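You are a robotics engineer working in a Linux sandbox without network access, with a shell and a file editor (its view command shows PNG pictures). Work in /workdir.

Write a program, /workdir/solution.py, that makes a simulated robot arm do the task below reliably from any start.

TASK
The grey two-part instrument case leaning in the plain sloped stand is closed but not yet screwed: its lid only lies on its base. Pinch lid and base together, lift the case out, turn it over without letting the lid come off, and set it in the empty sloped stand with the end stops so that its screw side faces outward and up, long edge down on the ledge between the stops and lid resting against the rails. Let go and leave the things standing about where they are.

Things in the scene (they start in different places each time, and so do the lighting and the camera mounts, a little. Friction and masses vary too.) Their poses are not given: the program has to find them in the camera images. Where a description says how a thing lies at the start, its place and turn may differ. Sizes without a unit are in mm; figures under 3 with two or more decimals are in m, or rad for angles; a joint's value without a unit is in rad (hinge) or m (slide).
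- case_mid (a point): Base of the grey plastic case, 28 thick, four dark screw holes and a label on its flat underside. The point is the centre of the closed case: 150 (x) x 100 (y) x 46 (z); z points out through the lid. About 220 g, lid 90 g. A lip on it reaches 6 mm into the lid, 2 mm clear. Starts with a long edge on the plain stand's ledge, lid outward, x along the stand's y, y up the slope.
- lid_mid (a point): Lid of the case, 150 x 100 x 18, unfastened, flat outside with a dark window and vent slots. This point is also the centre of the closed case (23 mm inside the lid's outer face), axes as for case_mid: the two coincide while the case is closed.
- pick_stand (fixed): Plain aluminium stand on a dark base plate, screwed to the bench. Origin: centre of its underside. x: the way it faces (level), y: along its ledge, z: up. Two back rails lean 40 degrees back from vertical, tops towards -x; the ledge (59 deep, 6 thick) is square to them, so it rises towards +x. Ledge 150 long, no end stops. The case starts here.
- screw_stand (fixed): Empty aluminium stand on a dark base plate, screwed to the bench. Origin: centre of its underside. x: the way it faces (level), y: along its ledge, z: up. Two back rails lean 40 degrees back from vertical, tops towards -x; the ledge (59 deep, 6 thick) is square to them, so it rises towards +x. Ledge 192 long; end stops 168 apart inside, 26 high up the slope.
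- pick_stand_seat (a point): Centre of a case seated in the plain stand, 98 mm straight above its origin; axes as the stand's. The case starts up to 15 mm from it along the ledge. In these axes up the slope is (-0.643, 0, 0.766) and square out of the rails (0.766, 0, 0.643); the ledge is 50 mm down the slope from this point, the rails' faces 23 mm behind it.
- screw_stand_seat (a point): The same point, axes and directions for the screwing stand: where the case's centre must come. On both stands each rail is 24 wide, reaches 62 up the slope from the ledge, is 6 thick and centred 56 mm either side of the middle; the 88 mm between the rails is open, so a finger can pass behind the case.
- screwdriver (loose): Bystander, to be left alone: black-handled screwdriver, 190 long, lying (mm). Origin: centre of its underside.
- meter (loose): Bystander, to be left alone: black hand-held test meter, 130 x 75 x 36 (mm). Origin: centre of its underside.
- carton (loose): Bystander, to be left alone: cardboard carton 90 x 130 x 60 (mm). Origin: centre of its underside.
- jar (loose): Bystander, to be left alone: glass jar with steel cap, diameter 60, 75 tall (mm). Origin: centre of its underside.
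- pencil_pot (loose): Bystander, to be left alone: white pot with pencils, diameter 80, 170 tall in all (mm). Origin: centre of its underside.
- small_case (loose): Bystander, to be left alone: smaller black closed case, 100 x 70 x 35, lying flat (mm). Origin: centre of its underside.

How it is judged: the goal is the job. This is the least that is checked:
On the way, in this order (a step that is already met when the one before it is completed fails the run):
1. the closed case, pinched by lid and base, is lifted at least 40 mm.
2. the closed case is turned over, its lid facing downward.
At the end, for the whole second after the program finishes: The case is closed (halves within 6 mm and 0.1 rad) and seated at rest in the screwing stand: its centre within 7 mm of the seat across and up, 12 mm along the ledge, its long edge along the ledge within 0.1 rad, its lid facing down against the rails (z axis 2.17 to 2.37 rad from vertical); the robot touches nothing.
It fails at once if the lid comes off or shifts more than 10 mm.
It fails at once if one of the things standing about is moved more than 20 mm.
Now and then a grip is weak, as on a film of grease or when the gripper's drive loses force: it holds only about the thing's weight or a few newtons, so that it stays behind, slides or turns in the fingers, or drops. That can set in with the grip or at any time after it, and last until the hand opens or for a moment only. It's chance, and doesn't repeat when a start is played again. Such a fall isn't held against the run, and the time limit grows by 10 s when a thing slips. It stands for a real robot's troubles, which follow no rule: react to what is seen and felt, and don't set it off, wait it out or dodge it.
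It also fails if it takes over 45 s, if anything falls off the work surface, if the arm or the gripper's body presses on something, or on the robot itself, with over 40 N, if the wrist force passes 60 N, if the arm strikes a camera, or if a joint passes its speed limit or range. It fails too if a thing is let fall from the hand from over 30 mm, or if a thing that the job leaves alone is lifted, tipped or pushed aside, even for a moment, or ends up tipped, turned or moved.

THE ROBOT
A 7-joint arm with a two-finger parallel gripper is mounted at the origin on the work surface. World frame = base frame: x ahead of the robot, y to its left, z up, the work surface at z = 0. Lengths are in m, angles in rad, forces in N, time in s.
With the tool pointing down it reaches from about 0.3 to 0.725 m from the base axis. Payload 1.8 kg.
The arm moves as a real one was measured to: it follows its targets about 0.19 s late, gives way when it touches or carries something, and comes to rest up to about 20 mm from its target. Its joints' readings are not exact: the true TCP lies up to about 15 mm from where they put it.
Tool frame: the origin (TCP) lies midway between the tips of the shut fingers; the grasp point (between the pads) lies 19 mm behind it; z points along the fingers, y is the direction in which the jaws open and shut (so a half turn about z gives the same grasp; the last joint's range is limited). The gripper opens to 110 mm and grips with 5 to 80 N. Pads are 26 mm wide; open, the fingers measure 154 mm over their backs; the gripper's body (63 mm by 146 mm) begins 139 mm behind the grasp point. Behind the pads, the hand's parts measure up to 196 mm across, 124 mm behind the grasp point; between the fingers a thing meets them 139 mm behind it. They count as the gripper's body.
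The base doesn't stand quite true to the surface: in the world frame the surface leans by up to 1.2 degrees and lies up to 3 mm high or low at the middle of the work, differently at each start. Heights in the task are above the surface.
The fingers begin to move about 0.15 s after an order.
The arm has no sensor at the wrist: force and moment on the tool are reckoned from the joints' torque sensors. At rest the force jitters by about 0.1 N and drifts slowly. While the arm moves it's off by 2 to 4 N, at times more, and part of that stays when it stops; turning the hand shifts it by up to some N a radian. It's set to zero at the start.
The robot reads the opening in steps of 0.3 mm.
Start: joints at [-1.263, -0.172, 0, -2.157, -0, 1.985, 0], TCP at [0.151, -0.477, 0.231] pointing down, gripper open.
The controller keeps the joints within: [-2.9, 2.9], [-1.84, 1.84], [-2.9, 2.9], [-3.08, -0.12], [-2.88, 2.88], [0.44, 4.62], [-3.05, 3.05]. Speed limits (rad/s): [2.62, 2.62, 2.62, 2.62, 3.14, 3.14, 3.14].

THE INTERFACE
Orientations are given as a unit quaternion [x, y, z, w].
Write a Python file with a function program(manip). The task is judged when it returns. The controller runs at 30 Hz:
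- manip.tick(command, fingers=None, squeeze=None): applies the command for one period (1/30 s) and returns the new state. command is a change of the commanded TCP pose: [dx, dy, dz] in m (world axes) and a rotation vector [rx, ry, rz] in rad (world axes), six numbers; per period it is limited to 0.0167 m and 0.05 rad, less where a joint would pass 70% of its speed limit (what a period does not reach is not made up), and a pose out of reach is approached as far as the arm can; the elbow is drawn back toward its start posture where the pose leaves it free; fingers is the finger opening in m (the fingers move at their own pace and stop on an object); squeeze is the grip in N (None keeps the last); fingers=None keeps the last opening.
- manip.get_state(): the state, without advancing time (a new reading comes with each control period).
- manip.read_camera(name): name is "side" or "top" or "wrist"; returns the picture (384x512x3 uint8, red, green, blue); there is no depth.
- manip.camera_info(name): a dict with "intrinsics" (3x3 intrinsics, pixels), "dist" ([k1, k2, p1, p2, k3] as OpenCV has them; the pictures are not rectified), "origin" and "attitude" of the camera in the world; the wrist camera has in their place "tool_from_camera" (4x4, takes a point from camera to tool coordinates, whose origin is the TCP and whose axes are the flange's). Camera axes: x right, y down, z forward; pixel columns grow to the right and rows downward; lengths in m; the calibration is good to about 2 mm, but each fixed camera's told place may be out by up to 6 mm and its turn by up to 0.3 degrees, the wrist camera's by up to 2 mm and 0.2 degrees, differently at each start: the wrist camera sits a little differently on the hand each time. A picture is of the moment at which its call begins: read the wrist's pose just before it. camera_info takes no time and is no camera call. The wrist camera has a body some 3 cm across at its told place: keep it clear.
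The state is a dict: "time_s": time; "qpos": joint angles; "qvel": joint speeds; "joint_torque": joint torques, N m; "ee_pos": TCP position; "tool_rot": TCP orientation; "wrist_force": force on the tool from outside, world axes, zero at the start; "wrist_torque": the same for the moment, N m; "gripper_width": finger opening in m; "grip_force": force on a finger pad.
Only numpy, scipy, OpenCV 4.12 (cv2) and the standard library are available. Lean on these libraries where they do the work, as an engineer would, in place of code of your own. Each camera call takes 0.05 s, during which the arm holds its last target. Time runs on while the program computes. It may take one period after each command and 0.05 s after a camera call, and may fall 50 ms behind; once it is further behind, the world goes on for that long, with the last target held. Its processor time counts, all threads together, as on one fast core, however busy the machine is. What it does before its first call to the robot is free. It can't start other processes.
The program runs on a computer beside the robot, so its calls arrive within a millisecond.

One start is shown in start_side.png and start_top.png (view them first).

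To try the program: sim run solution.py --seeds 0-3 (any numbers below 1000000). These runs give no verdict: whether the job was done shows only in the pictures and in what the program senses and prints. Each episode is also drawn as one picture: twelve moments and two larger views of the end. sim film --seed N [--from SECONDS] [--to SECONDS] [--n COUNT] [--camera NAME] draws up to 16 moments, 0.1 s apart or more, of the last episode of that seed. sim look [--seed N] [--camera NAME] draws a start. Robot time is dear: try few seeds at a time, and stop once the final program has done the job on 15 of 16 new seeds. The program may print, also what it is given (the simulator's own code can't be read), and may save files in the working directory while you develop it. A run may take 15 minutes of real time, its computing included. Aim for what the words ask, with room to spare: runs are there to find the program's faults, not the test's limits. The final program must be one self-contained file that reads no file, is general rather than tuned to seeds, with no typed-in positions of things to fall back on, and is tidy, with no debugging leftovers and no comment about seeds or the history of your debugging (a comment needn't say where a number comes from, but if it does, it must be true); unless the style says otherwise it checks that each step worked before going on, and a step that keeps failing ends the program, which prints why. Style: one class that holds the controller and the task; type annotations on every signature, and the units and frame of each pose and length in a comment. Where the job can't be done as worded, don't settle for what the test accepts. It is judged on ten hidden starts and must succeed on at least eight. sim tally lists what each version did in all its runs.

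View /workdir/start_side.png

View /workdir/start_top.png

```bash
cd /workdir; ls -la; sim --help; sim run --help; sim film --help; sim look --help; nproc; python3 -c "import cv2,scipy,numpy;print(cv2.__version__,scipy.__version__,numpy.__version__)"; pip list 2>/dev/null
```

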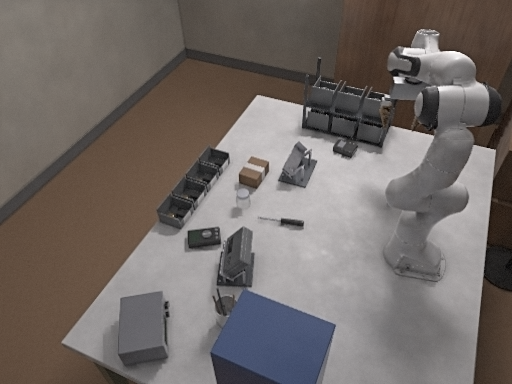

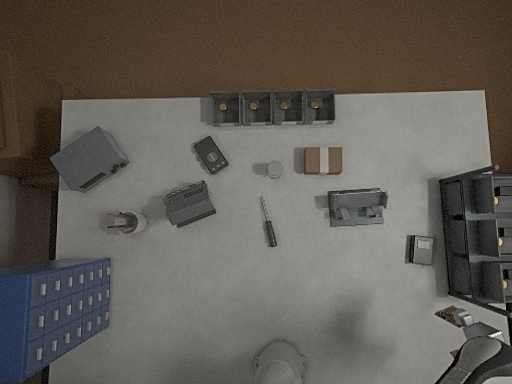

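```text
total 536
drwxr-xr-x  3 agent agent   4096 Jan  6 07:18 .
drwxr-xr-x 23 root  root    4096 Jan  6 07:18 ..
drwxr-xr-x  2 agent agent   4096 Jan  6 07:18 pics
-rw-r--r--  1 agent agent 251377 Jan  1  1970 start_side.png
-rw-r--r--  1 agent agent 279710 Jan  1  1970 start_top.png
usage: sim [-h] {run,look,film,tally} ...

positional arguments:
  {run,look,film,tally}

options:
  -h, --help            show this help message and exit
usage: sim run [-h] [--seeds SEEDS] [--film] program

positional arguments:
  program

options:
  -h, --help     show this help message and exit
  --seeds SEEDS
  --film
usage: sim film [-h] [--seed SEED] [--from START] [--to STOP] [--n N]
                [--camera CAMERA]

options:
  -h, --help       show this help message and exit
  --seed SEED
  --from START
  --to STOP
  --n N
  --camera CAMERA
usage: sim look [-h] [--seed SEED] [--camera CAMERA]

options:
  -h, --help       show this help message and exit
  --seed SEED
  --camera CAMERA
4
4.12.0 1.16.1 2.3.5
```

```bash
cd /workdir; for s in 0 1 2 3 4 5; do sim look --seed $s; done; sim look --seed 0 --camera wrist; ls pics; sim tally
```

```text
picture: /workdir/pics/look_1.png
picture: /workdir/pics/look_2.png
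picture: /workdir/pics/look_3.png
picture: /workdir/pics/look_4.png
picture: /workdir/pics/look_5.png
picture: /workdir/pics/look_6.png
picture: /workdir/pics/look_7.png
look_1.png
look_2.png
look_3.png
look_4.png
look_5.png
look_6.png
look_7.png
no runs yet
```

```bash
cd /workdir; python3 -c "
import cv2,numpy as np
I=[cv2.imread(f'pics/look_{i}.png') for i in range(1,8)]
print([i.shape for i in I])
"
```

View /workdir/pics/look_1.png

View /workdir/pics/look_7.png

```text
[(384, 512, 3), (384, 512, 3), (384, 512, 3), (384, 512, 3), (384, 512, 3), (384, 512, 3), (384, 512, 3)]
```

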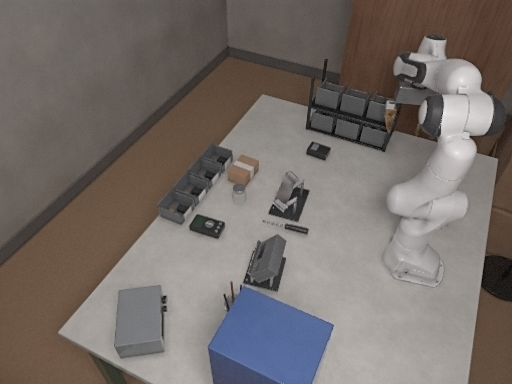

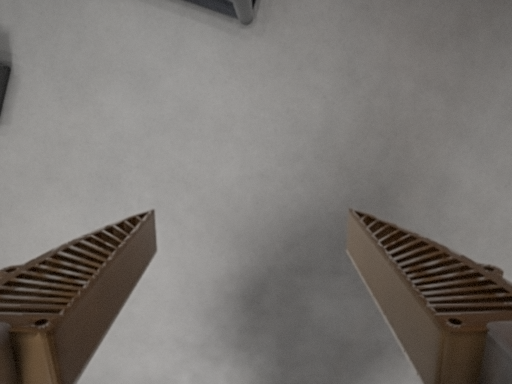

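```bash
cd /workdir; for s in 0 1 2 3 4 5 6 7 8 9 10 11; do sim look --seed $s --camera top; done >/dev/null; python3 -c "
import cv2,numpy as np
I=[cv2.imread(f'pics/look_{i}.png')[90:330,80:460] for i in range(8,20)]
M=np.vstack([np.hstack(I[r*3:r*3+3]) for r in range(4)])
cv2.imwrite('m.png',cv2.resize(M,None,fx=1.5,fy=1.5,interpolation=cv2.INTER_CUBIC))
I=[cv2.imread(f'pics/look_{i}.png')[120:330,170:380] for i in range(1,7)]
M=np.vstack([np.hstack(I[r*3:r*3+3]) for r in range(2)])
cv2.imwrite('m2.png',cv2.resize(M,None,fx=2.7,fy=2.7,interpolation=cv2.INTER_CUBIC))
"
```

View /workdir/m.png

View /workdir/m2.png

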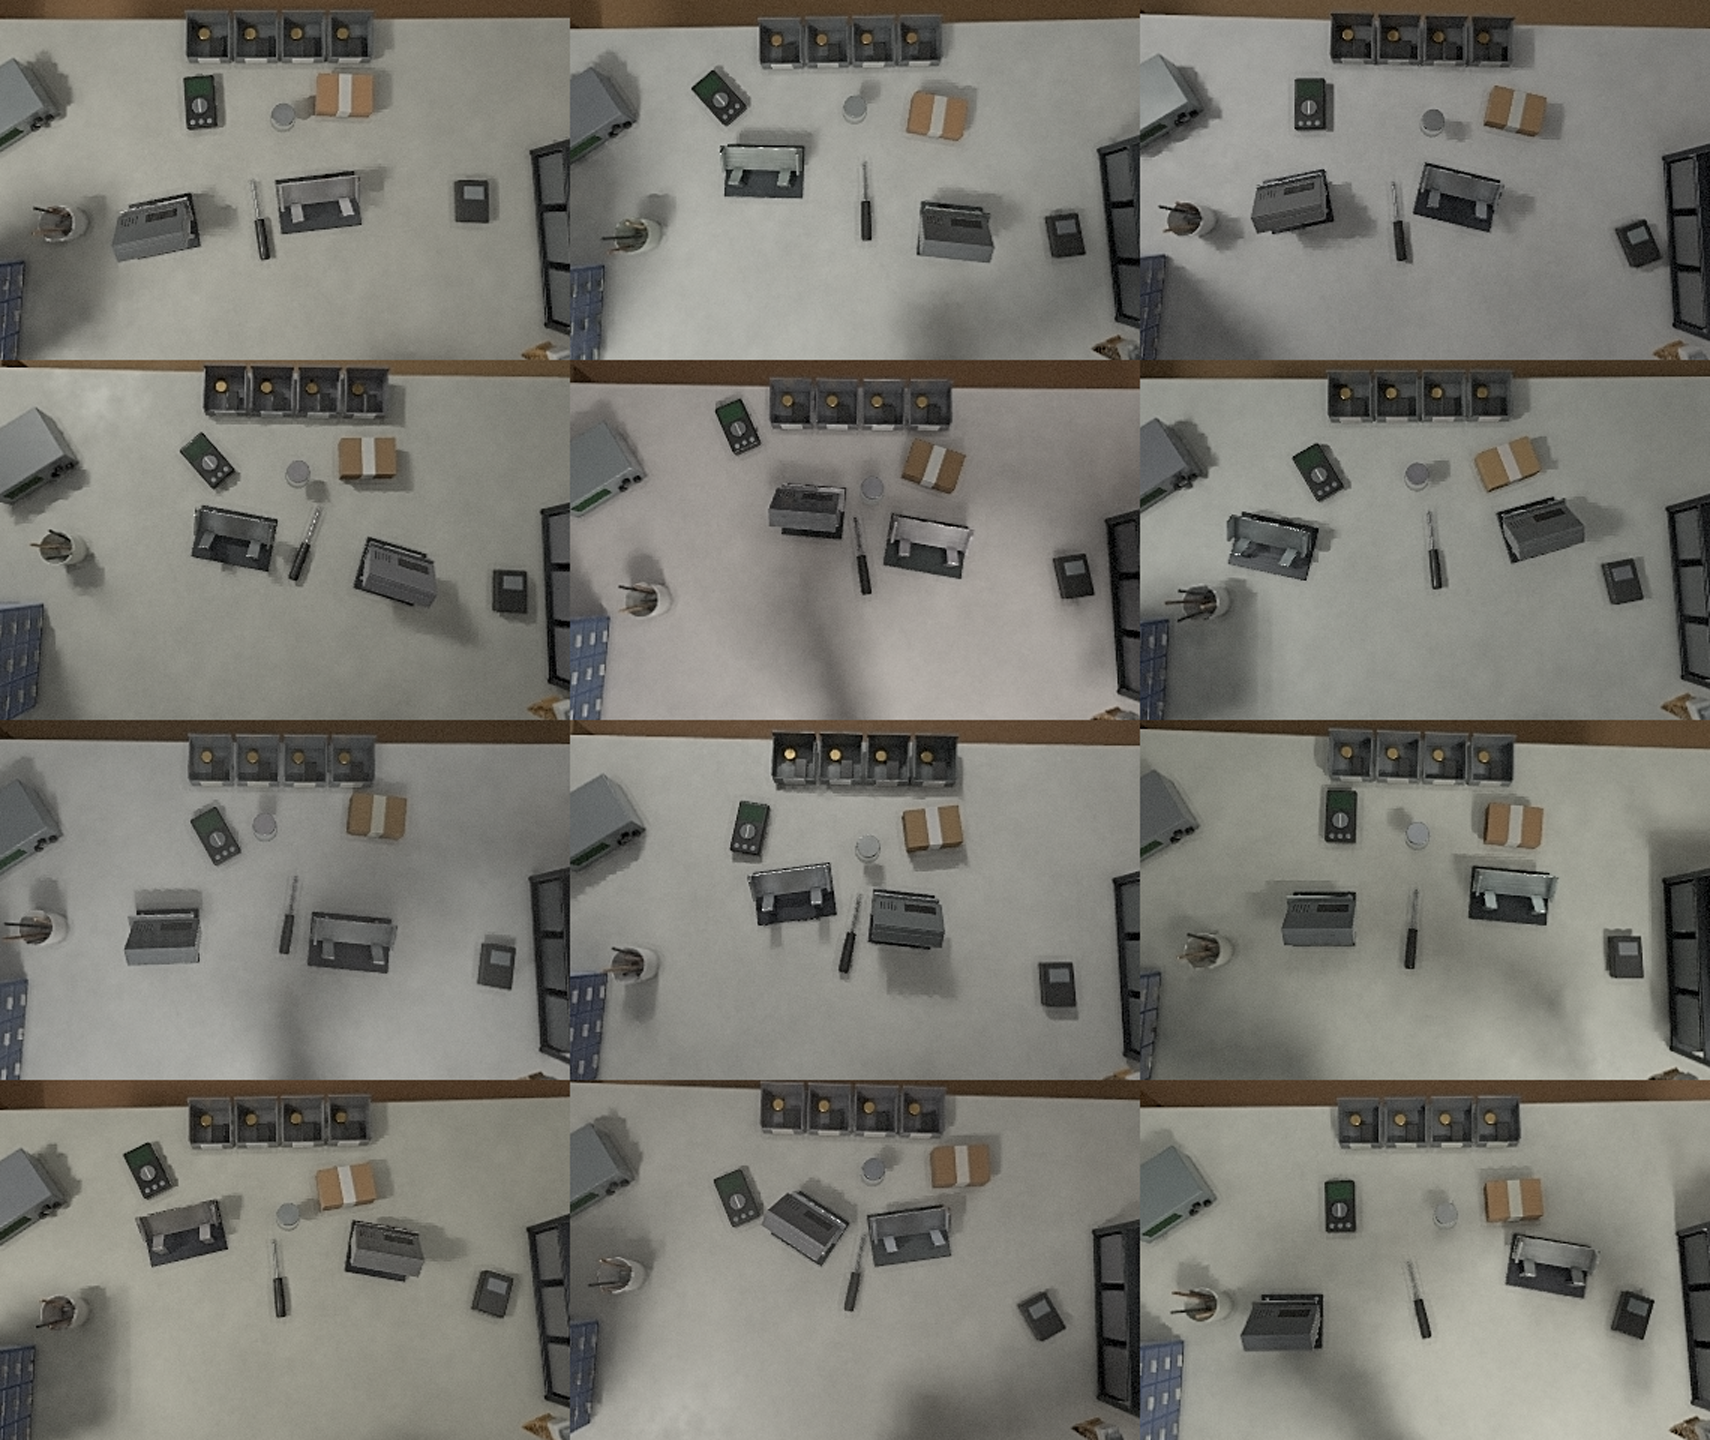

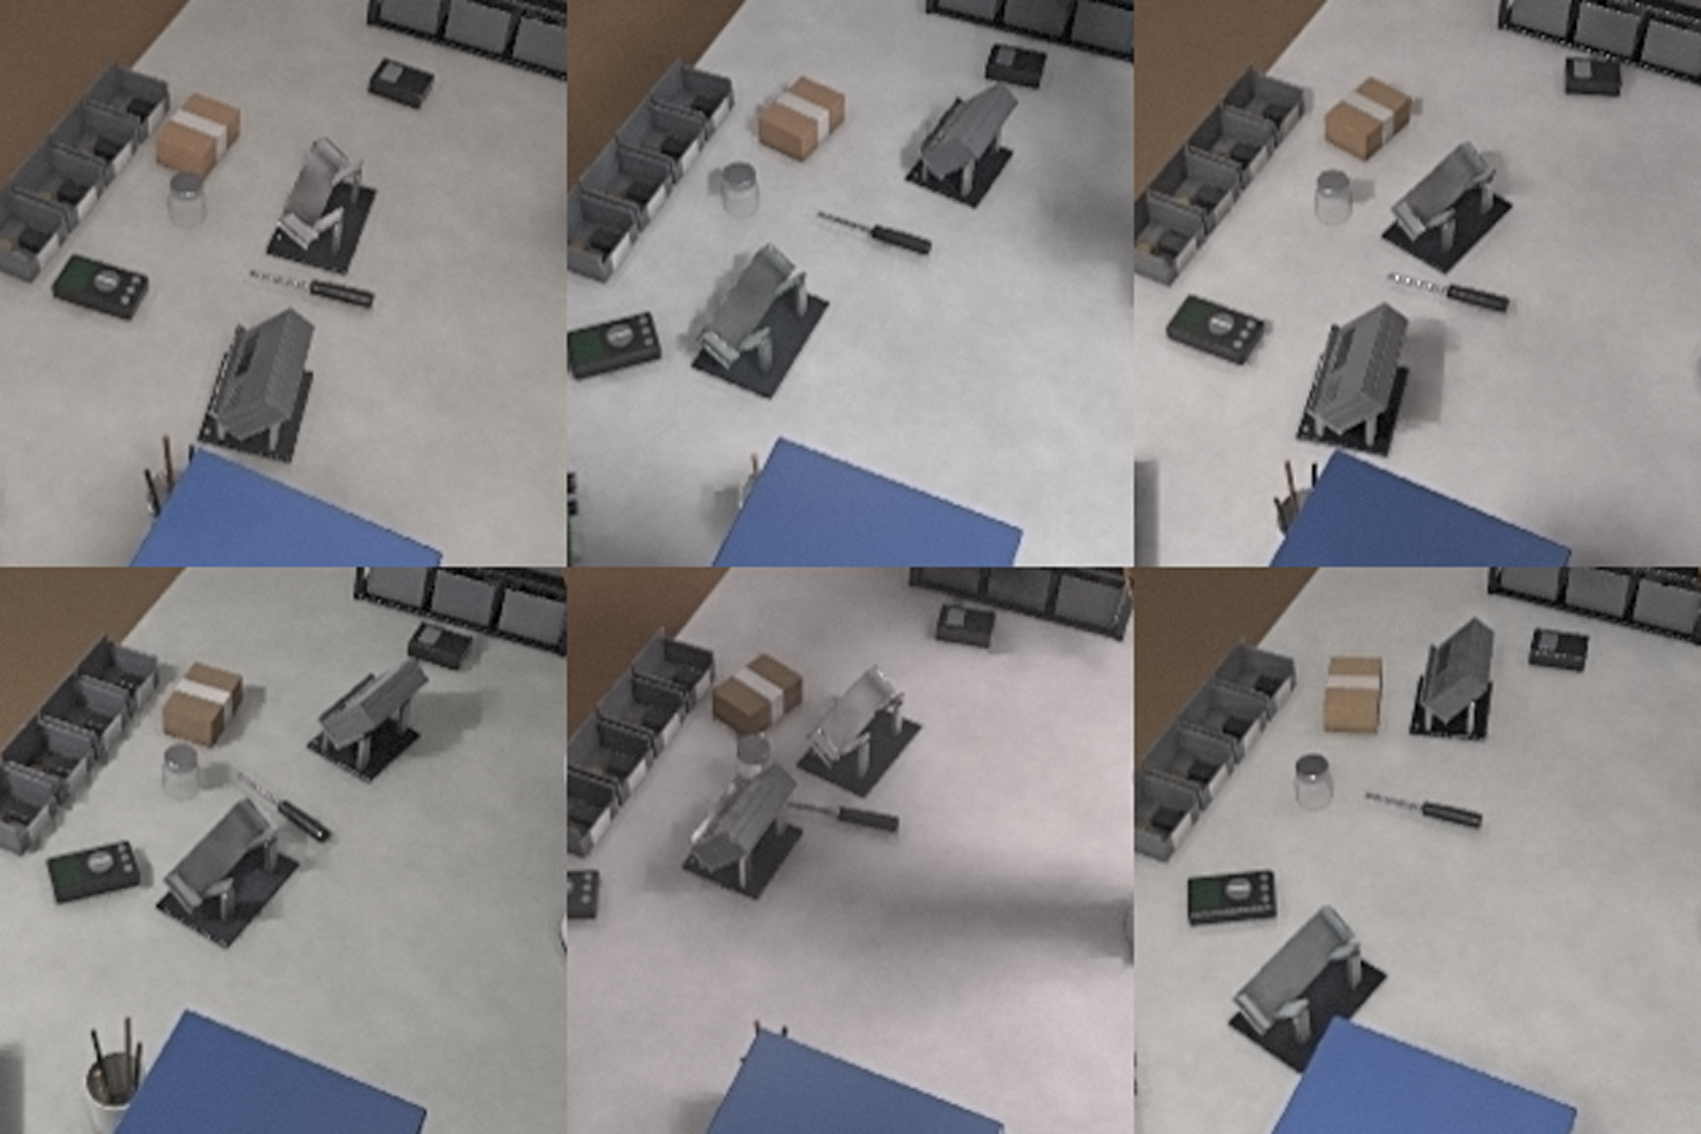

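```bash
cd /workdir; mkdir -p data dev; cat > dev/probe0.py <<'E'
import numpy as np, pickle, time
def program(manip):
    s=manip.get_state(); print(s)
    d={'state':s}
    for n in ('top','side','wrist'):
        d[n]=(manip.read_camera(n),manip.camera_info(n)); print(n,d[n][1])
    pickle.dump(d,open(f'data/p0_{time.time_ns()}.pkl','wb'))
E
time sim run dev/probe0.py --seeds 0-1; ls data
```

```text
seed 0: ran (1.45 s)
  peaks (forces smoothed over 0.04 s; joint_speed as a share of its limit): {'wrist_N': 0.09, 'joint_speed': 0.0}
  printed:
    {'time_s': 0.0, 'qpos': array([-1.26300158e+00, -1.70671247e-01,  3.10346391e-06, -2.15802215e+00,
           -2.47742303e-07,  1.98543786e+00,  2.97444513e-06]), 'qvel': array([-1.35361255e-03, -9.47669592e-04, -1.22657217e-03,  9.73017566e-05,
            8.41127181e-04,  1.92240399e-03,  9.18300483e-04]), 'joint_torque': array([ -0.08757488, -26.90586383,  -0.28224832,  25.45517768,
             0.7593369 ,   2.73488439,   0.03100178]), 'ee_pos': array([ 0.15133124, -0.47603294,  0.2300275 ]), 'tool_rot': array([ 8.07142102e-01, -5.90356428e-01, -7.72275259e-04, -5.64383876e-04]), 'wrist_force': array([0., 0., 0.]), 'wrist_torque': array([-0.0018424 , -0.00119173, -0.00277126]), 'grip_force': 0.0, 'gripper_width': 0.110403}
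    top {'intrinsics': array([[335.0615892 ,   0.        , 264.63170474],
           [  0.        , 335.0615892 , 190.4882446 ],
           [  0.        ,   0.        ,   1.        ]]), 'dist': array([0.02624157, 0.        , 0.        , 0.        , 0.        ]), 'origin': array([ 4.51027629e-01, -3.30116492e-04,  1.21654153e+00]), 'attitude': array([-0.70238219,  0.70802309, -0.04862946,  0.05475166])}
    side {'intrinsics': array([[427.7315233 ,   0.        , 254.36469253],
           [  0.        , 427.7315233 , 193.91923471],
           [  0.        ,   0.        ,   1.        ]]), 'dist': array([0.02753392, 0.        , 0.        , 0.        , 0.        ]), 'origin': array([0.09994676, 1.10176584, 1.36531964]), 'attitude': array([-0.20997686,  0.90568383, -0.35989663,  0.07823633])}
    wrist {'intrinsics': array([[404.91200167,   0.        , 256.47248194],
           [  0.        , 404.91200167, 187.04696743],
           [  0.        ,   0.        ,   1.        ]]), 'dist': array([-0.06518129,  0.        ,  0.        ,  0.        ,  0.        ]), 'tool_from_camera': array([[ 8.31165661e-05, -9.73092347e-01, -2.30415444e-01,
             7.63295357e-02],
           [ 9.99999977e-01,  3.51158767e-05,  2.12423145e-04,
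             3.31697912e-03],
           [-1.98616097e-04, -2.30415456e-01,  9.73092328e-01,
            -2.20576211e-01],
           [ 0.00000000e+00,  0.00000000e+00,  0.00000000e+00,
             1.00000000e+00]])}
seed 1: ran (1.45 s)
  peaks (forces smoothed over 0.04 s; joint_speed as a share of its limit): {'wrist_N': 0.05, 'joint_speed': 0.0}
  printed:
    {'time_s': 0.0, 'qpos': array([-1.26299977e+00, -1.70693372e-01,  2.45684803e-07, -2.15803809e+00,
            4.11215931e-07,  1.98544123e+00, -8.44597220e-07]), 'qvel': array([-1.37955785e-03, -6.20986997e-05,  1.43389368e-03,  1.17505059e-03,
            7.81943146e-04,  1.53606874e-03,  8.99186540e-04]), 'joint_torque': array([  0.43630006, -27.08770033,   0.3344838 ,  25.42442453,
             0.7999845 ,   2.71720721,   0.03061782]), 'ee_pos': array([ 0.15132997, -0.47602981,  0.23003133]), 'tool_rot': array([ 8.07142857e-01, -5.90355404e-01, -7.68093885e-04, -5.62002545e-04]), 'wrist_force': array([0., 0., 0.]), 'wrist_torque': array([ 0.0027347 , -0.00625688,  0.00185116]), 'grip_force': 0.0, 'gripper_width': 0.110403}
    top {'intrinsics': array([[335.0615892 ,   0.        , 264.63170474],
           [  0.        , 335.0615892 , 190.4882446 ],
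           [  0.        ,   0.        ,   1.        ]]), 'dist': array([0.02624157, 0.        , 0.        , 0.        , 0.        ]), 'origin': array([0.45358501, 0.02514117, 1.23766388]), 'attitude': array([-0.69824822,  0.71247899, -0.04875465,  0.04945807])}
    side {'intrinsics': array([[427.7315233 ,   0.        , 254.36469253],
           [  0.        , 427.7315233 , 193.91923471],
           [  0.        ,   0.        ,   1.        ]]), 'dist': array([0.02753392, 0.        , 0.        , 0.        , 0.        ]), 'origin': array([0.12170692, 1.13272407, 1.37169613]), 'attitude': array([-0.19340462,  0.90912491, -0.36095009,  0.07616818])}
    wrist {'intrinsics': array([[404.91200167,   0.        , 256.47248194],
           [  0.        , 404.91200167, 187.04696743],
           [  0.        ,   0.        ,   1.        ]]), 'dist': array([-0.06518129,  0.        ,  0.        ,  0.        ,  0.        ]), 'tool_from_camera': array([[ 8.31165661e-05, -9.73092347e-01, -2.30415444e-01,
             7.63296809e-02],
           [ 9.99999977e-01,  3.51158767e-05,  2.12423145e-04,
             3.31551329e-03],
           [-1.98616097e-04, -2.30415456e-01,  9.73092328e-01,
            -2.20576446e-01],
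           [ 0.00000000e+00,  0.00000000e+00,  0.00000000e+00,
             1.00000000e+00]])}
2 run
p0_1799219988355884431.pkl
p0_1799219988413194352.pkl

real	0m2.378s
user	0m0.029s
sys	0m0.011s
```

```bash
cd /workdir; cat > dev/kin.py <<'E'
import numpy as np
from scipy.spatial.transform import Rotation as Ro
DH=[(0,.333,0),(0,0,-np.pi/2),(0,.316,np.pi/2),(.0825,0,np.pi/2),(-.0825,.384,-np.pi/2),(0,0,np.pi/2),(.088,0,np.pi/2)]
def fk(q,L=0.107+0.2125):
    T=np.eye(4);F=[]
    for (a,d,al),t in zip(DH,q):
        ca,sa,c,s=np.cos(al),np.sin(al),np.cos(t),np.sin(t)
        T=T@np.array([[c,-s,0,a],[s*ca,c*ca,-sa,-sa*d],[s*sa,c*sa,ca,ca*d],[0,0,0,1]]);F.append(T)
    E=T.copy();E[:3,3]+=L*T[:3,2]
    return E,F
if __name__=='__main__':
    E,F=fk([-1.26300158e+00, -1.70671247e-01,0, -2.15802215e+00,0,  1.98543786e+00,0],0)
    print(E, E[:3,3]-[0.15133124, -0.47603294,  0.2300275], Ro.from_matrix(E[:3,:3]).as_quat())
E
python3 dev/kin.py
python3 - <<'E'
import pickle,glob,cv2,numpy as np
from scipy.spatial.transform import Rotation as Ro
d=pickle.load(open(sorted(glob.glob('/workdir/data/p0*'))[0],'rb'))
im,ci=d['top'];R=Ro.from_quat(ci['attitude']).as_matrix()
def bp(u,v,z=0):
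    r=R@np.linalg.inv(ci['intrinsics'])@[u,v,1];return ci['origin']+r*(z-ci['origin'][2])/r[2]
# stand centres read from the montage
for u,v in [(160,228),(320,203),(195,172),(385,232),(155,205),(320,200),(235,180),(395,215),(240,150),(358,185),(135,187),(400,168),(163,215),(350,222),(225,175),(337,197),(180,198),(372,173),(185,153),(385,172),(238,145),(340,155),(145,242),(410,185),(60,225),(55,245)]:
    print(bp(u/1.5+80,v/1.5+90,.03).round(2),end=' ')
E
```

```text
[[ 3.02957205e-01 -9.53003985e-01 -5.79570868e-04  1.51531770e-01]
 [-9.53002241e-01 -3.02957760e-01  1.82313649e-03 -4.76668367e-01]
 [-1.91304183e-03  1.20685276e-16 -9.99998170e-01  5.78326867e-01]
 [ 0.00000000e+00  0.00000000e+00  0.00000000e+00  1.00000000e+00]] [ 2.00529841e-04 -6.35426836e-04  3.48299367e-01] [ 8.07142047e-01 -5.90356504e-01 -7.72048957e-04 -5.64688861e-04]
[0.45 0.28 0.03] [ 0.5  -0.09  0.03] [0.58 0.2  0.03] [ 0.43 -0.24  0.03] [0.5  0.3  0.03] [ 0.51 -0.09  0.03] [0.56 0.11 0.03] [ 0.47 -0.27  0.03] [0.63 0.1  0.03] [ 0.54 -0.18  0.03] [0.54 0.35 0.03] [ 0.58 -0.28  0.03] [0.48 0.28 0.03] [ 0.46 -0.16  0.03] [0.57 0.13 0.03] [ 0.51 -0.13  0.03] [0.52 0.24 0.03] [ 0.57 -0.22  0.03] [0.62 0.23 0.03] [ 0.57 -0.25  0.03] [0.64 0.1  0.03] [ 0.61 -0.14  0.03] [0.41 0.32 0.03] [ 0.54 -0.3   0.03] [0.45 0.52 0.03] [0.41 0.53 0.03]
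```

```bash
cd /workdir; sed -i 's/L=0.107+0.2125/L=0.3483/' dev/kin.py; cat >> dev/kin.py <<'E'
Q0=np.array([-1.263,-0.172,0,-2.157,0,1.985,0])
LO=np.array([-2.9,-1.84,-2.9,-3.08,-2.88,.44,-3.05]);HI=np.array([2.9,1.84,2.9,-.12,2.88,4.62,3.05])
def jac(q):
    E,F=fk(q);Z=np.array([f[:3,2] for f in F]);P=np.array([f[:3,3] for f in F])
    return E,F,np.vstack([np.cross(Z,E[:3,3]-P).T,Z.T])
def step(q,T,k=0.1):
    E,F,J=jac(q)
    e=np.r_[T[:3,3]-E[:3,3],Ro.from_matrix(T[:3,:3]@E[:3,:3].T).as_rotvec()]
    Ji=J.T@np.linalg.inv(J@J.T+1e-4*np.eye(6))
    return np.clip(q+Ji@e+k*(np.eye(7)-np.linalg.pinv(J)@J)@(Q0-q),LO,HI),np.linalg.norm(e[:3])
def go(q,T,n=40,hold=20,k=.1):
    E,_=fk(q);rv=Ro.from_matrix(T[:3,:3]@E[:3,:3].T).as_rotvec()
    for i in range(1,n+hold):
        s=min(1,i/n);X=np.eye(4);X[:3,:3]=Ro.from_rotvec(rv*s).as_matrix()@E[:3,:3];X[:3,3]=E[:3,3]+s*(T[:3,3]-E[:3,3])
        q,e=step(q,X,k)
    return q,e
E
cat > dev/reach.py <<'E'
from kin import *
np.set_printoptions(precision=2,suppress=True,linewidth=150)
def tool(x,y,yaw,back,sg,phi=0):
    Rz=Ro.from_euler('z',yaw).as_matrix();u=Rz@[-.643,0,.766];n=Rz@[.766,0,.643]
    z=Ro.from_rotvec(n*phi).apply(-u);yv=sg*n;T=np.eye(4);T[:3,:3]=np.c_[np.cross(yv,z),yv,z];T[:3,3]=np.array([x,y,.098])+u*back+z*.019;return T
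for x,y,yaw in [(.5,-.09,.1),(.46,-.16,-.1),(.43,-.24,-.1),(.45,.28,.2),(.5,.1,.2),(.41,.32,-.5),(.64,.1,-.5),(.58,-.28,.4)]:
  for sg in (1,-1):
    T=tool(x,y,yaw,0,sg);T0=T.copy();T0[:3,3]+=[.05,0,.15]
    Tm=np.eye(4);Tm[:3,:3]=np.diag([1,-1,-1.]);Tm[:3,3]=[.5,-.1,.3]
    q,e=go(Q0,Tm);q,e=go(q,T0)
    for back in (0,.09):
        q,e=go(q,tool(x,y,yaw,back,sg));print(x,y,yaw,sg,back,q,round(e,4))
E
cd dev; python3 reach.py; cd ..; for s in $(seq 12 47); do sim look --seed $s --camera top; done >/dev/null; python3 -c "
import cv2,numpy as np
I=[cv2.imread(f'pics/look_{i}.png')[120:280,110:430] for i in range(20,56)]
M=np.vstack([np.hstack(I[r*5:r*5+5]) for r in range(7)])
cv2.imwrite('m.png',M)"
```

View /workdir/m.png

```text
0.5 -0.09 0.1 1 0 [-0.68  0.03  0.11 -2.85 -0.94  3.65 -1.24] 0.0
0.5 -0.09 0.1 1 0.09 [-0.93 -0.27  0.17 -2.8  -1.73  3.7  -0.53] 0.0
0.5 -0.09 0.1 -1 0 [-0.93 -0.19  0.82 -2.7   2.03  2.86 -0.55] 0.0
0.5 -0.09 0.1 -1 0.09 [-0.66 -0.63  0.5  -2.95  1.51  2.7  -0.  ] 0.0
0.46 -0.16 -0.1 1 0 [-0.94 -0.03  0.23 -2.95 -0.82  3.67 -1.3 ] 0.0
0.46 -0.16 -0.1 1 0.09 [-1.   -0.36  0.07 -2.88 -1.74  3.67 -0.5 ] 0.0
0.46 -0.16 -0.1 -1 0 [-1.12 -0.3   0.89 -2.77  2.08  2.83 -0.5 ] 0.0
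0.46 -0.16 -0.1 -1 0.09 [-0.69 -0.72  0.44 -3.03  1.46  2.76  0.12] 0.0
0.43 -0.24 -0.1 1 0 [ 0.63 -0.35 -1.59 -2.91 -0.72  3.43 -1.76] 0.0
0.43 -0.24 -0.1 1 0.09 [-0.06 -0.82 -1.06 -3.05 -0.73  2.97 -1.87] 0.0
0.43 -0.24 -0.1 -1 0 [-0.98 -0.2   0.46 -2.75  1.84  2.79 -0.56] 0.0
0.43 -0.24 -0.1 -1 0.09 [-0.84 -0.62  0.21 -2.97  1.3   2.67 -0.08] 0.0
0.45 0.28 0.2 1 0 [-0.83 -0.52  1.46 -2.84 -0.53  3.46 -0.44] 0.0
0.45 0.28 0.2 1 0.09 [ 0.11 -0.57  0.58 -2.98 -0.6   3.11 -0.47] 0.0
0.45 0.28 0.2 -1 0 [-0.89 -0.28  1.8  -2.82  0.67  3.47  1.67] 0.0
0.45 0.28 0.2 -1 0.09 [-0.14 -0.76  1.24 -2.9   1.16  2.98  1.42] 0.0
0.5 0.1 0.2 1 0 [-0.76 -0.06  0.92 -2.97 -0.15  3.63 -1.44] 0.0
0.5 0.1 0.2 1 0.09 [-0.47 -0.47  0.29 -2.92 -1.56  3.5  -0.24] 0.0
0.5 0.1 0.2 -1 0 [-1.   -0.72  1.48 -2.74  2.13  2.67  0.05] 0.0
0.5 0.1 0.2 -1 0.09 [-0.34 -0.73  0.87 -2.96  1.65  2.85  0.41] 0.0
0.41 0.32 -0.5 1 0 [-0.72 -0.6   1.71 -2.47 -0.21  2.59  0.13] 0.0
0.41 0.32 -0.5 1 0.09 [-0.36 -0.52  1.44 -2.42 -0.26  2.34  0.18] 0.0
0.41 0.32 -0.5 -1 0 [-0.62 -1.31  1.67 -2.41  0.9   2.34  2.51] 0.0
0.41 0.32 -0.5 -1 0.09 [-0.47 -1.37  1.48 -2.37  0.8   2.11  2.55] 0.0
0.64 0.1 -0.5 1 0 [-0.32  0.27  0.62 -2.25 -1.45  2.54  0.4 ] 0.0
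0.64 0.1 -0.5 1 0.09 [-0.46 -0.03  0.83 -2.39 -1.11  2.58  0.21] 0.0
0.64 0.1 -0.5 -1 0 [-1.44 -1.11  1.83 -2.26  1.26  2.74  1.7 ] 0.0
0.64 0.1 -0.5 -1 0.09 [-1.16 -1.06  1.6  -2.41  1.01  2.65  1.88] 0.0
0.58 -0.28 0.4 1 0 [-1.96  1.    1.29 -2.24 -0.72  2.75 -2.28] 0.0
0.58 -0.28 0.4 1 0.09 [-2.24  1.04  1.53 -2.3  -0.71  2.54 -2.31] 0.0
0.58 -0.28 0.4 -1 0 [-1.04  0.28  0.43 -2.2   1.05  2.59 -0.36] 0.0
0.58 -0.28 0.4 -1 0.09 [-1.04  0.07  0.28 -2.27  0.99  2.38 -0.31] 0.0
```

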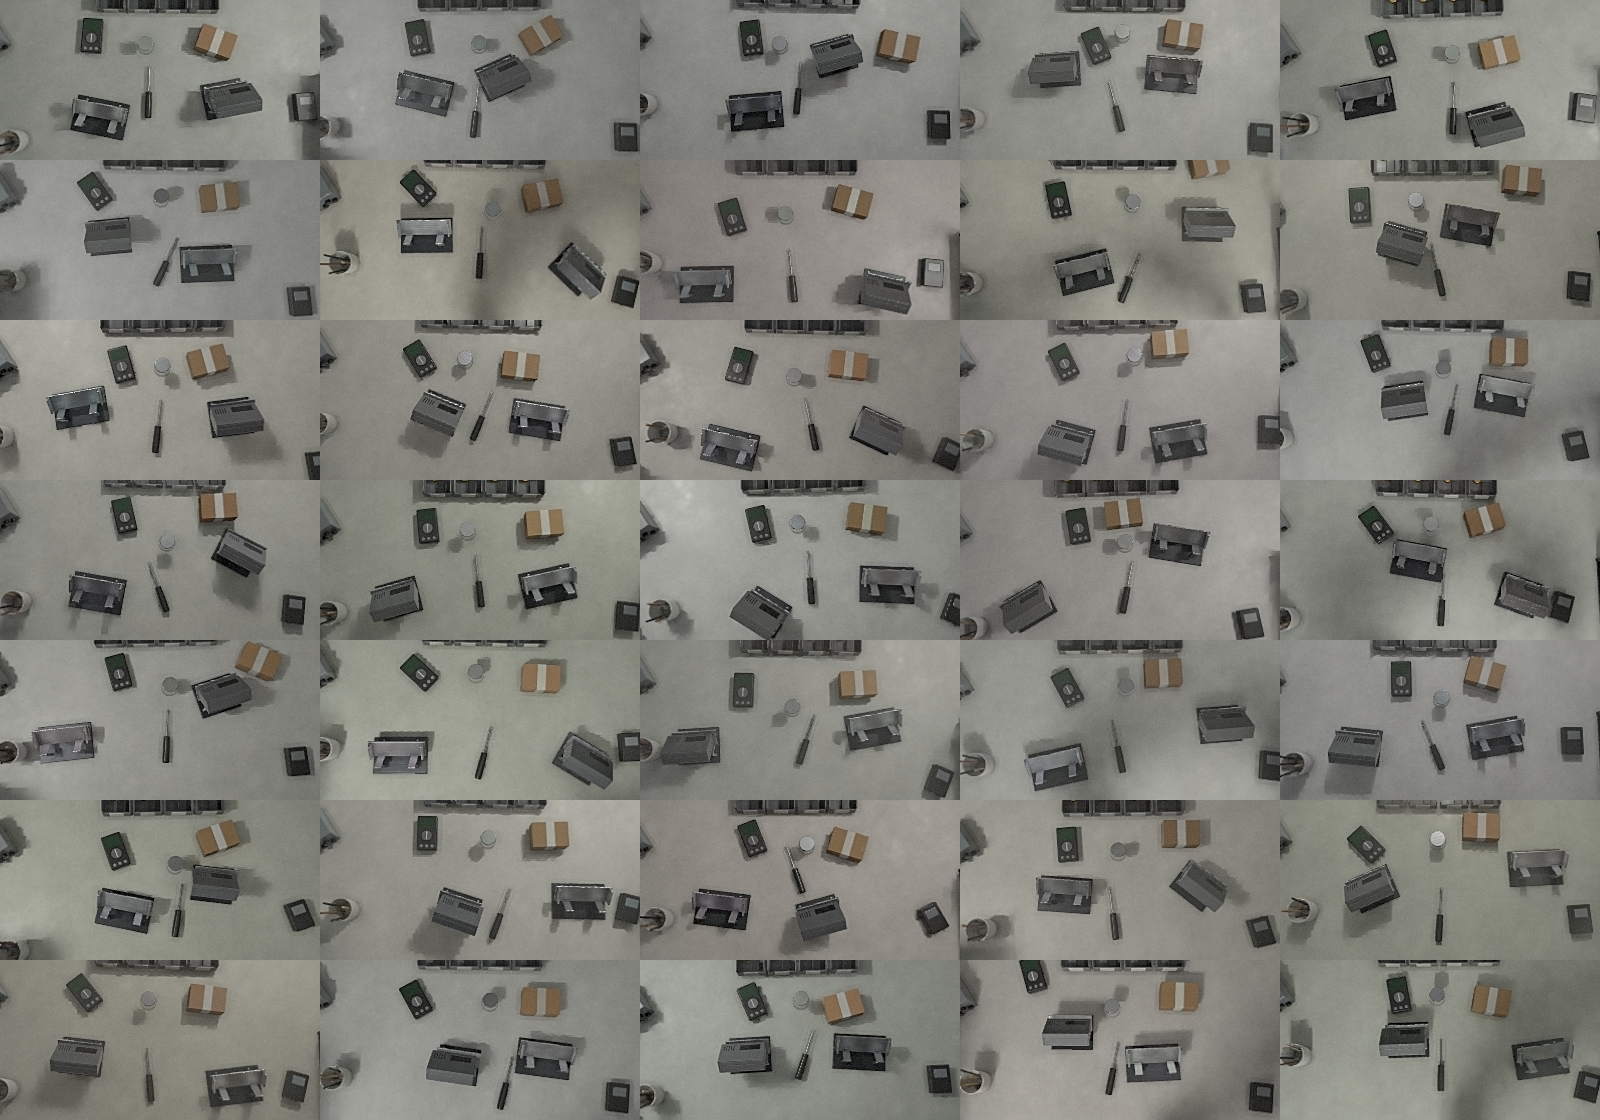

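```bash
cd /workdir; cat > dev/probe1.py <<'E'
import numpy as np, pickle, time
from scipy.spatial.transform import Rotation as Ro
def tool(x,y,yaw,back,sg,out=0):
    Rz=Ro.from_euler('z',yaw).as_matrix();u=Rz@[-.643,0,.766];n=Rz@[.766,0,.643]
    z=-u;yv=sg*n;return np.array([x,y,.098])+u*back+z*.019+n*out,Ro.from_matrix(np.c_[np.cross(yv,z),yv,z])
def program(manip):
    s=manip.get_state();P=[s['ee_pos'].copy(),Ro.from_quat(s['tool_rot'])];log=[];shots=[]
    def tick(c):
        s=manip.tick(c);P[0]=P[0]+c[:3];P[1]=Ro.from_rotvec(c[3:])*P[1];log.append((c,P[0].copy(),P[1].as_quat(),s))
    def go(p,r,T,hold=20):
        dp=p-P[0];rv=(r*P[1].inv()).as_rotvec();n=int(T*30);t=np.linspace(0,1,n+1);w=np.diff(t*t*(3-2*t))
        for k in w: tick(np.r_[dp*k,rv*k])
        for k in range(hold): tick(np.zeros(6))
        s=manip.get_state();print(s['time_s'].__round__(2),s['qpos'].round(2),(1e3*(s['ee_pos']-P[0])).round(1),(Ro.from_quat(s['tool_rot'])*P[1].inv()).as_rotvec().round(3),s['wrist_force'].round(1))
    def shot(names=('wrist',)):
        for n in names:
            s=manip.get_state();shots.append((n,s,manip.read_camera(n),manip.camera_info(n)))
    shot(('top','side'))
    go(np.array([.45,-.15,.26]),Ro.from_matrix(np.diag([1,-1,-1.])),2);shot()
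    go(np.array([.45,.26,.26]),Ro.from_matrix(np.diag([1,-1,-1.])),2);shot()
    go(*tool(.45,.28,.2,.13,1,.05),2.5,45);shot(('wrist','top','side'))
    go(*tool(.5,-.09,.1,.13,1,.06),2.5,45);shot(('wrist','top','side'))
    p,r=tool(.5,-.09,.1,.13,1,.1)
    go(p,r*Ro.from_rotvec([0,0,np.pi/2]),2,10);shot()
    go(*tool(.5,-.09,.1,.13,-1,.06),2,45);shot(('wrist','top','side'))
    pickle.dump((log,shots),open('data/p1.pkl','wb'))
E
sim run dev/probe1.py --seeds 0; python3 -c "
import pickle,cv2,numpy as np
log,sh=pickle.load(open('data/p1.pkl','rb'))
W=[s[2][...,::-1] for s in sh if s[0]=='wrist'];S=[s[2][...,::-1] for s in sh if s[0]=='side'][1:]
cv2.imwrite('m.png',np.vstack([np.hstack(W[:3]),np.hstack(W[3:6]),np.hstack(S)]))"
```

View /workdir/m.png

```text
seed 0: ran (21.17 s)
  peaks (forces smoothed over 0.04 s; joint_speed as a share of its limit): {'wrist_N': 1.23, 'joint_speed': 0.28}
  printed:
    2.77 [-0.6  -0.29  0.25 -2.2   0.08  1.94 -0.37] [ 2.6  0.9 -3.9] [ 0.001 -0.02  -0.015] [-6.1 -1.7 -2. ]
    5.48 [ 0.07 -0.15  0.42 -2.06  0.08  1.92  0.46] [-2.2 -1.2 -3.1] [ 0.01  -0.002  0.007] [-6.5 -2.5 -1. ]
    9.53 [ 0.47 -0.6   0.2  -2.87 -0.64  2.83 -0.52] [-1.2  0.1 -6.5] [-0.002  0.023 -0.018] [-1.8 -8.8 -1.2]
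    13.68 [ 0.31 -0.88 -0.83 -2.94 -0.78  2.82 -1.47] [-2.   4.8 -2.3] [ 0.022 -0.001 -0.011] [-2.8 -7.2 -1.9]
    16.17 [ 0.18 -0.72 -0.52 -2.88 -0.17  2.86 -0.31] [-5.8  3.8 -6.1] [-0.001  0.013  0.023] [-5.1 -1.  -3.7]
    19.72 [-0.08 -0.71 -0.2  -2.95  0.44  2.87  0.79] [-0.5  1.5 -5.1] [-0.004  0.018  0.021] [ 0.6 -1.   1.3]
seed 0 drawn, picture: /workdir/pics/film_3_0.png
1 run
```

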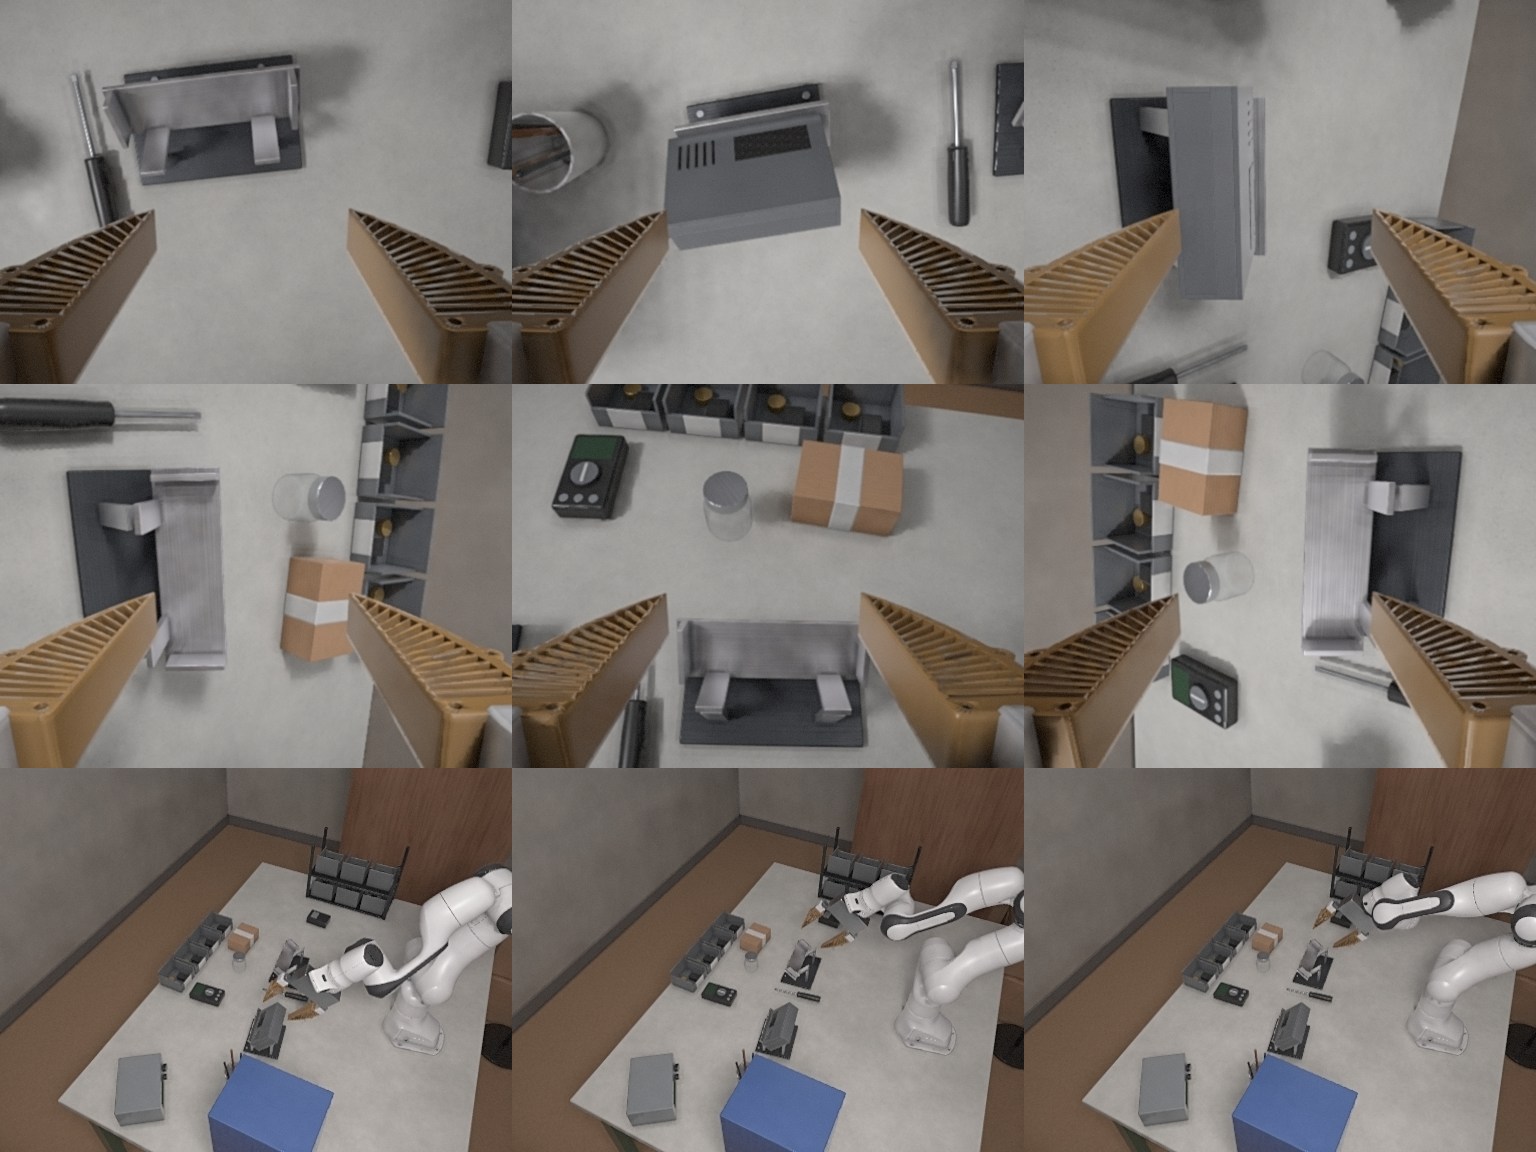

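```bash
cd /workdir/dev; cat > ident.py <<'E'
from kin import *
import pickle,cv2
np.set_printoptions(precision=3,suppress=True,linewidth=150)
log,sh=pickle.load(open('../data/p1.pkl','rb'))
Qm=np.array([l[3]['qpos'] for l in log])
for k in [0,.002,.005,.01,.02,.03,.05,.1]:
    q=Q0.copy();Q=[]
    for c,p,r,s in log:
        T=np.eye(4);T[:3,:3]=Ro.from_quat(r).as_matrix();T[:3,3]=p
        q,e=step(q,T,k);Q.append(q)
    Q=np.array(Q);print(k,np.sqrt(((Q[:-5]-Qm[5:])**2).mean(0)))
for i in range(0,len(log),12):
    c,p,r,s=log[i];print(i,s['qpos'],(1e3*(s['ee_pos']-p)).round(1),s['wrist_force'].round(1),s['wrist_torque'].round(2))
E
python3 ident.py
```

```text
0 [0.329 0.098 0.383 0.039 0.537 0.07  0.374]
0.002 [0.309 0.093 0.348 0.037 0.467 0.065 0.327]
0.005 [0.294 0.088 0.32  0.036 0.402 0.061 0.284]
0.01 [0.284 0.083 0.302 0.035 0.355 0.06  0.252]
0.02 [0.283 0.079 0.297 0.035 0.337 0.064 0.237]
0.03 [0.287 0.077 0.302 0.036 0.339 0.069 0.237]
0.05 [0.295 0.076 0.311 0.037 0.35  0.078 0.241]
0.1 [0.305 0.075 0.323 0.038 0.365 0.087 0.25 ]
0 [-1.263 -0.171  0.    -2.158  0.     1.985 -0.   ] [-0.2 -0.3 -0. ] [-0.1 -0.2  0. ] [-0.02 -0.   -0.  ]
12 [-1.249 -0.175  0.013 -2.167 -0.     1.985 -0.018] [-24.4 -31.8  -5.8] [-1.7 -1.  -1. ] [-0.16  0.28 -0.01]
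24 [-1.142 -0.269  0.086 -2.25   0.014  1.981 -0.103] [-32.6 -54.2  -8. ] [-2.1 -0.8 -1.3] [-0.13  0.38  0.01]
36 [-0.963 -0.363  0.182 -2.308  0.058  1.955 -0.214] [-32.6 -51.5  -6.1] [-4.2 -0.3 -0.1] [-0.03  0.72  0.11]
48 [-0.779 -0.369  0.264 -2.293  0.084  1.952 -0.307] [-28.5 -34.7  -7.4] [-4.3 -0.6 -1.7] [-0.13  0.81  0.15]
60 [-0.657 -0.31   0.293 -2.222  0.084  1.947 -0.363] [-5.7 -7.  -3.7] [-5.4 -0.8 -2.6] [-0.24  1.06  0.27]
72 [-0.622 -0.285  0.274 -2.203  0.084  1.944 -0.372] [ 2.5  0.2 -4.7] [-6.7 -1.8 -1.8] [-0.37  1.22  0.3 ]
84 [-0.582 -0.285  0.236 -2.203  0.081  1.943 -0.372] [ 2.7 -6.3 -3.7] [-5.9 -2.1 -1.8] [-0.44  1.13  0.27]
96 [-0.509 -0.286  0.234 -2.203  0.08   1.931 -0.32 ] [  8.1 -44.6  -4.4] [-5.5 -3.6 -0.4] [-0.59  0.98  0.26]
108 [-0.374 -0.326  0.312 -2.229  0.102  1.922 -0.129] [ 11.2 -57.8  -3.2] [-5.5 -3.  -0.6] [-0.5   0.98  0.24]
120 [-0.225 -0.334  0.419 -2.225  0.128  1.922  0.114] [  0.5 -55.5  -4.3] [-6.1 -1.5 -1.5] [-0.28  1.08  0.26]
132 [-0.094 -0.255  0.494 -2.14   0.126  1.922  0.334] [ -6.7 -33.1  -1.6] [-5.8 -1.9 -0.4] [-0.35  1.02  0.26]
144 [-0.003 -0.166  0.496 -2.063  0.091  1.922  0.447] [-4.9 -0.5 -3.9] [-6.4 -1.7 -1.7] [-0.4   1.1   0.29]
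156 [ 0.059 -0.154  0.434 -2.057  0.078  1.922  0.456] [-2.1 -1.3 -3.4] [-6.5 -2.3 -0.8] [-0.43  1.12  0.31]
168 [ 0.122 -0.151  0.38  -2.057  0.061  1.922  0.461] [-1.3 -1.5 -1.2] [-6.2 -2.5 -1.3] [-0.45  1.08  0.29]
180 [ 0.202 -0.154  0.354 -2.077 -0.013  1.95   0.386] [2.2 2.4 1.3] [-5.  -3.7 -1.4] [-0.57  1.01  0.19]
192 [ 0.297 -0.226  0.341 -2.21  -0.133  2.086  0.2  ] [ 5.2  5.8 -0. ] [-6.1 -3.8 -0.8] [-0.47  1.52  0.13]
204 [ 0.391 -0.353  0.32  -2.424 -0.277  2.294 -0.029] [5.9 5.2 0. ] [-5.5 -6.7 -3. ] [-1.    1.92 -0.09]
216 [ 0.457 -0.479  0.275 -2.648 -0.438  2.536 -0.253] [ 6.1  1.9 -1.8] [-3.4 -8.8 -2.8] [-1.51  1.92 -0.37]
228 [ 0.471 -0.566  0.225 -2.81  -0.583  2.743 -0.433] [ 3.9 -1.1 -4.7] [-1.9 -7.8 -1.9] [-1.5   1.81 -0.42]
240 [ 0.471 -0.599  0.202 -2.87  -0.64   2.826 -0.51 ] [-1.1 -0.8 -7.5] [-1.6 -8.5 -1.4] [-1.7   1.8  -0.49]
252 [ 0.471 -0.601  0.202 -2.872 -0.641  2.829 -0.517] [-1.2 -0.3 -6.7] [-1.8 -8.6 -1.3] [-1.73  1.83 -0.49]
264 [ 0.471 -0.601  0.202 -2.872 -0.641  2.829 -0.518] [-1.2 -0.1 -6.6] [-1.9 -8.7 -1.1] [-1.74  1.85 -0.5 ]
276 [ 0.471 -0.601  0.202 -2.872 -0.641  2.83  -0.519] [-1.2  0.1 -6.5] [-1.9 -8.8 -1.1] [-1.75  1.85 -0.5 ]
288 [ 0.471 -0.604  0.199 -2.875 -0.641  2.83  -0.525] [-3.5 13.1 -7.1] [-2.3 -9.  -0.8] [-1.83  1.88 -0.51]
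300 [ 0.468 -0.656  0.1   -2.923 -0.641  2.837 -0.616] [-4.2 31.5 -8.4] [-2.8 -7.9 -1.7] [-1.63  1.99 -0.41]
312 [ 0.438 -0.762 -0.104 -2.999 -0.667  2.839 -0.799] [-3.8 38.8 -7.6] [-2.8 -7.8 -1.1] [-1.54  1.97 -0.4 ]
324 [ 0.38  -0.855 -0.377 -3.039 -0.747  2.839 -1.022] [-2.8 40.9 -4.8] [-2.7 -8.6 -3.4] [-1.73  2.14 -0.49]
336 [ 0.318 -0.89  -0.612 -3.029 -0.777  2.839 -1.257] [-5.5 37.7 -6. ] [-2.  -7.8 -2.5] [-1.55  1.99 -0.46]
348 [ 0.309 -0.891 -0.776 -2.973 -0.782  2.826 -1.417] [-3.5 23.7 -2.1] [-1.6 -9.  -2.7] [-1.74  1.98 -0.58]
360 [ 0.309 -0.885 -0.833 -2.945 -0.782  2.82  -1.473] [-1.8  5.  -1.5] [-3.5 -7.5 -1.7] [-1.47  2.21 -0.44]
372 [ 0.309 -0.883 -0.833 -2.945 -0.782  2.82  -1.473] [-2.   4.8 -2.3] [-2.9 -7.2 -1.9] [-1.43  2.11 -0.42]
384 [ 0.309 -0.883 -0.833 -2.945 -0.782  2.82  -1.473] [-2.   4.8 -2.3] [-2.9 -7.2 -2. ] [-1.43  2.11 -0.42]
396 [ 0.309 -0.883 -0.833 -2.945 -0.782  2.82  -1.473] [-2.   4.8 -2.3] [-2.9 -7.2 -1.8] [-1.43  2.12 -0.43]
408 [ 0.309 -0.883 -0.833 -2.945 -0.782  2.82  -1.468] [-3.8  4.4 -3.8] [-3.  -7.1 -2. ] [-1.43  2.16 -0.41]
420 [ 0.308 -0.868 -0.816 -2.934 -0.719  2.82  -1.287] [-7.9  3.8 -7.6] [-3.8 -8.6 -2.2] [-1.67  2.3  -0.46]
432 [ 0.279 -0.823 -0.73  -2.917 -0.555  2.831 -0.964] [-9.8  5.1 -8. ] [-3.9 -6.4 -4.1] [-1.39  2.41 -0.28]
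444 [ 0.234 -0.772 -0.63  -2.901 -0.369  2.851 -0.625] [-9.5  4.9 -7.7] [-5.1 -4.6 -3.6] [-1.04  2.54 -0.1 ]
456 [ 0.195 -0.734 -0.549 -2.884 -0.224  2.859 -0.377] [-7.4  4.5 -6.5] [-2.9 -2.4 -3.6] [-0.7   2.24 -0.05]
468 [ 0.178 -0.72  -0.519 -2.878 -0.172  2.861 -0.314] [-5.8  3.8 -6.1] [-5.3 -1.  -3.6] [-0.49  2.52  0.25]
480 [ 0.166 -0.717 -0.503 -2.878 -0.137  2.861 -0.291] [-3.1  3.7 -3.3] [-4.4 -0.9 -3.6] [-0.51  2.44  0.2 ]
492 [ 0.119 -0.708 -0.444 -2.885 -0.024  2.863 -0.101] [1.8 2.8 1.1] [-3.4 -2.  -2.5] [-0.55  2.2  -0.02]
504 [ 0.044 -0.707 -0.351 -2.914  0.151  2.869  0.198] [2.6 3.6 0.9] [-2.1 -1.4 -1.6] [-0.37  1.9  -0.06]
516 [-0.024 -0.707 -0.264 -2.938  0.314  2.87   0.516] [ 2.2  3.3 -1.1] [-2.1  1.7  0.4] [0.02 1.57 0.31]
528 [-0.069 -0.707 -0.207 -2.952  0.418  2.87   0.74 ] [ 0.5  2.1 -3.9] [0.6 0.7 0.3] [-0.09  1.3   0.12]
540 [-0.078 -0.707 -0.196 -2.954  0.438  2.87   0.79 ] [-0.5  1.5 -5.1] [ 0.8 -1.2  1.4] [-0.28  1.13 -0.14]
552 [-0.078 -0.707 -0.196 -2.954  0.438  2.87   0.792] [-0.5  1.5 -5.1] [ 0.7 -1.1  1.1] [-0.27  1.18 -0.14]
564 [-0.078 -0.707 -0.196 -2.954  0.438  2.87   0.792] [-0.5  1.5 -5.1] [ 0.6 -0.9  1.2] [-0.27  1.18 -0.12]
```

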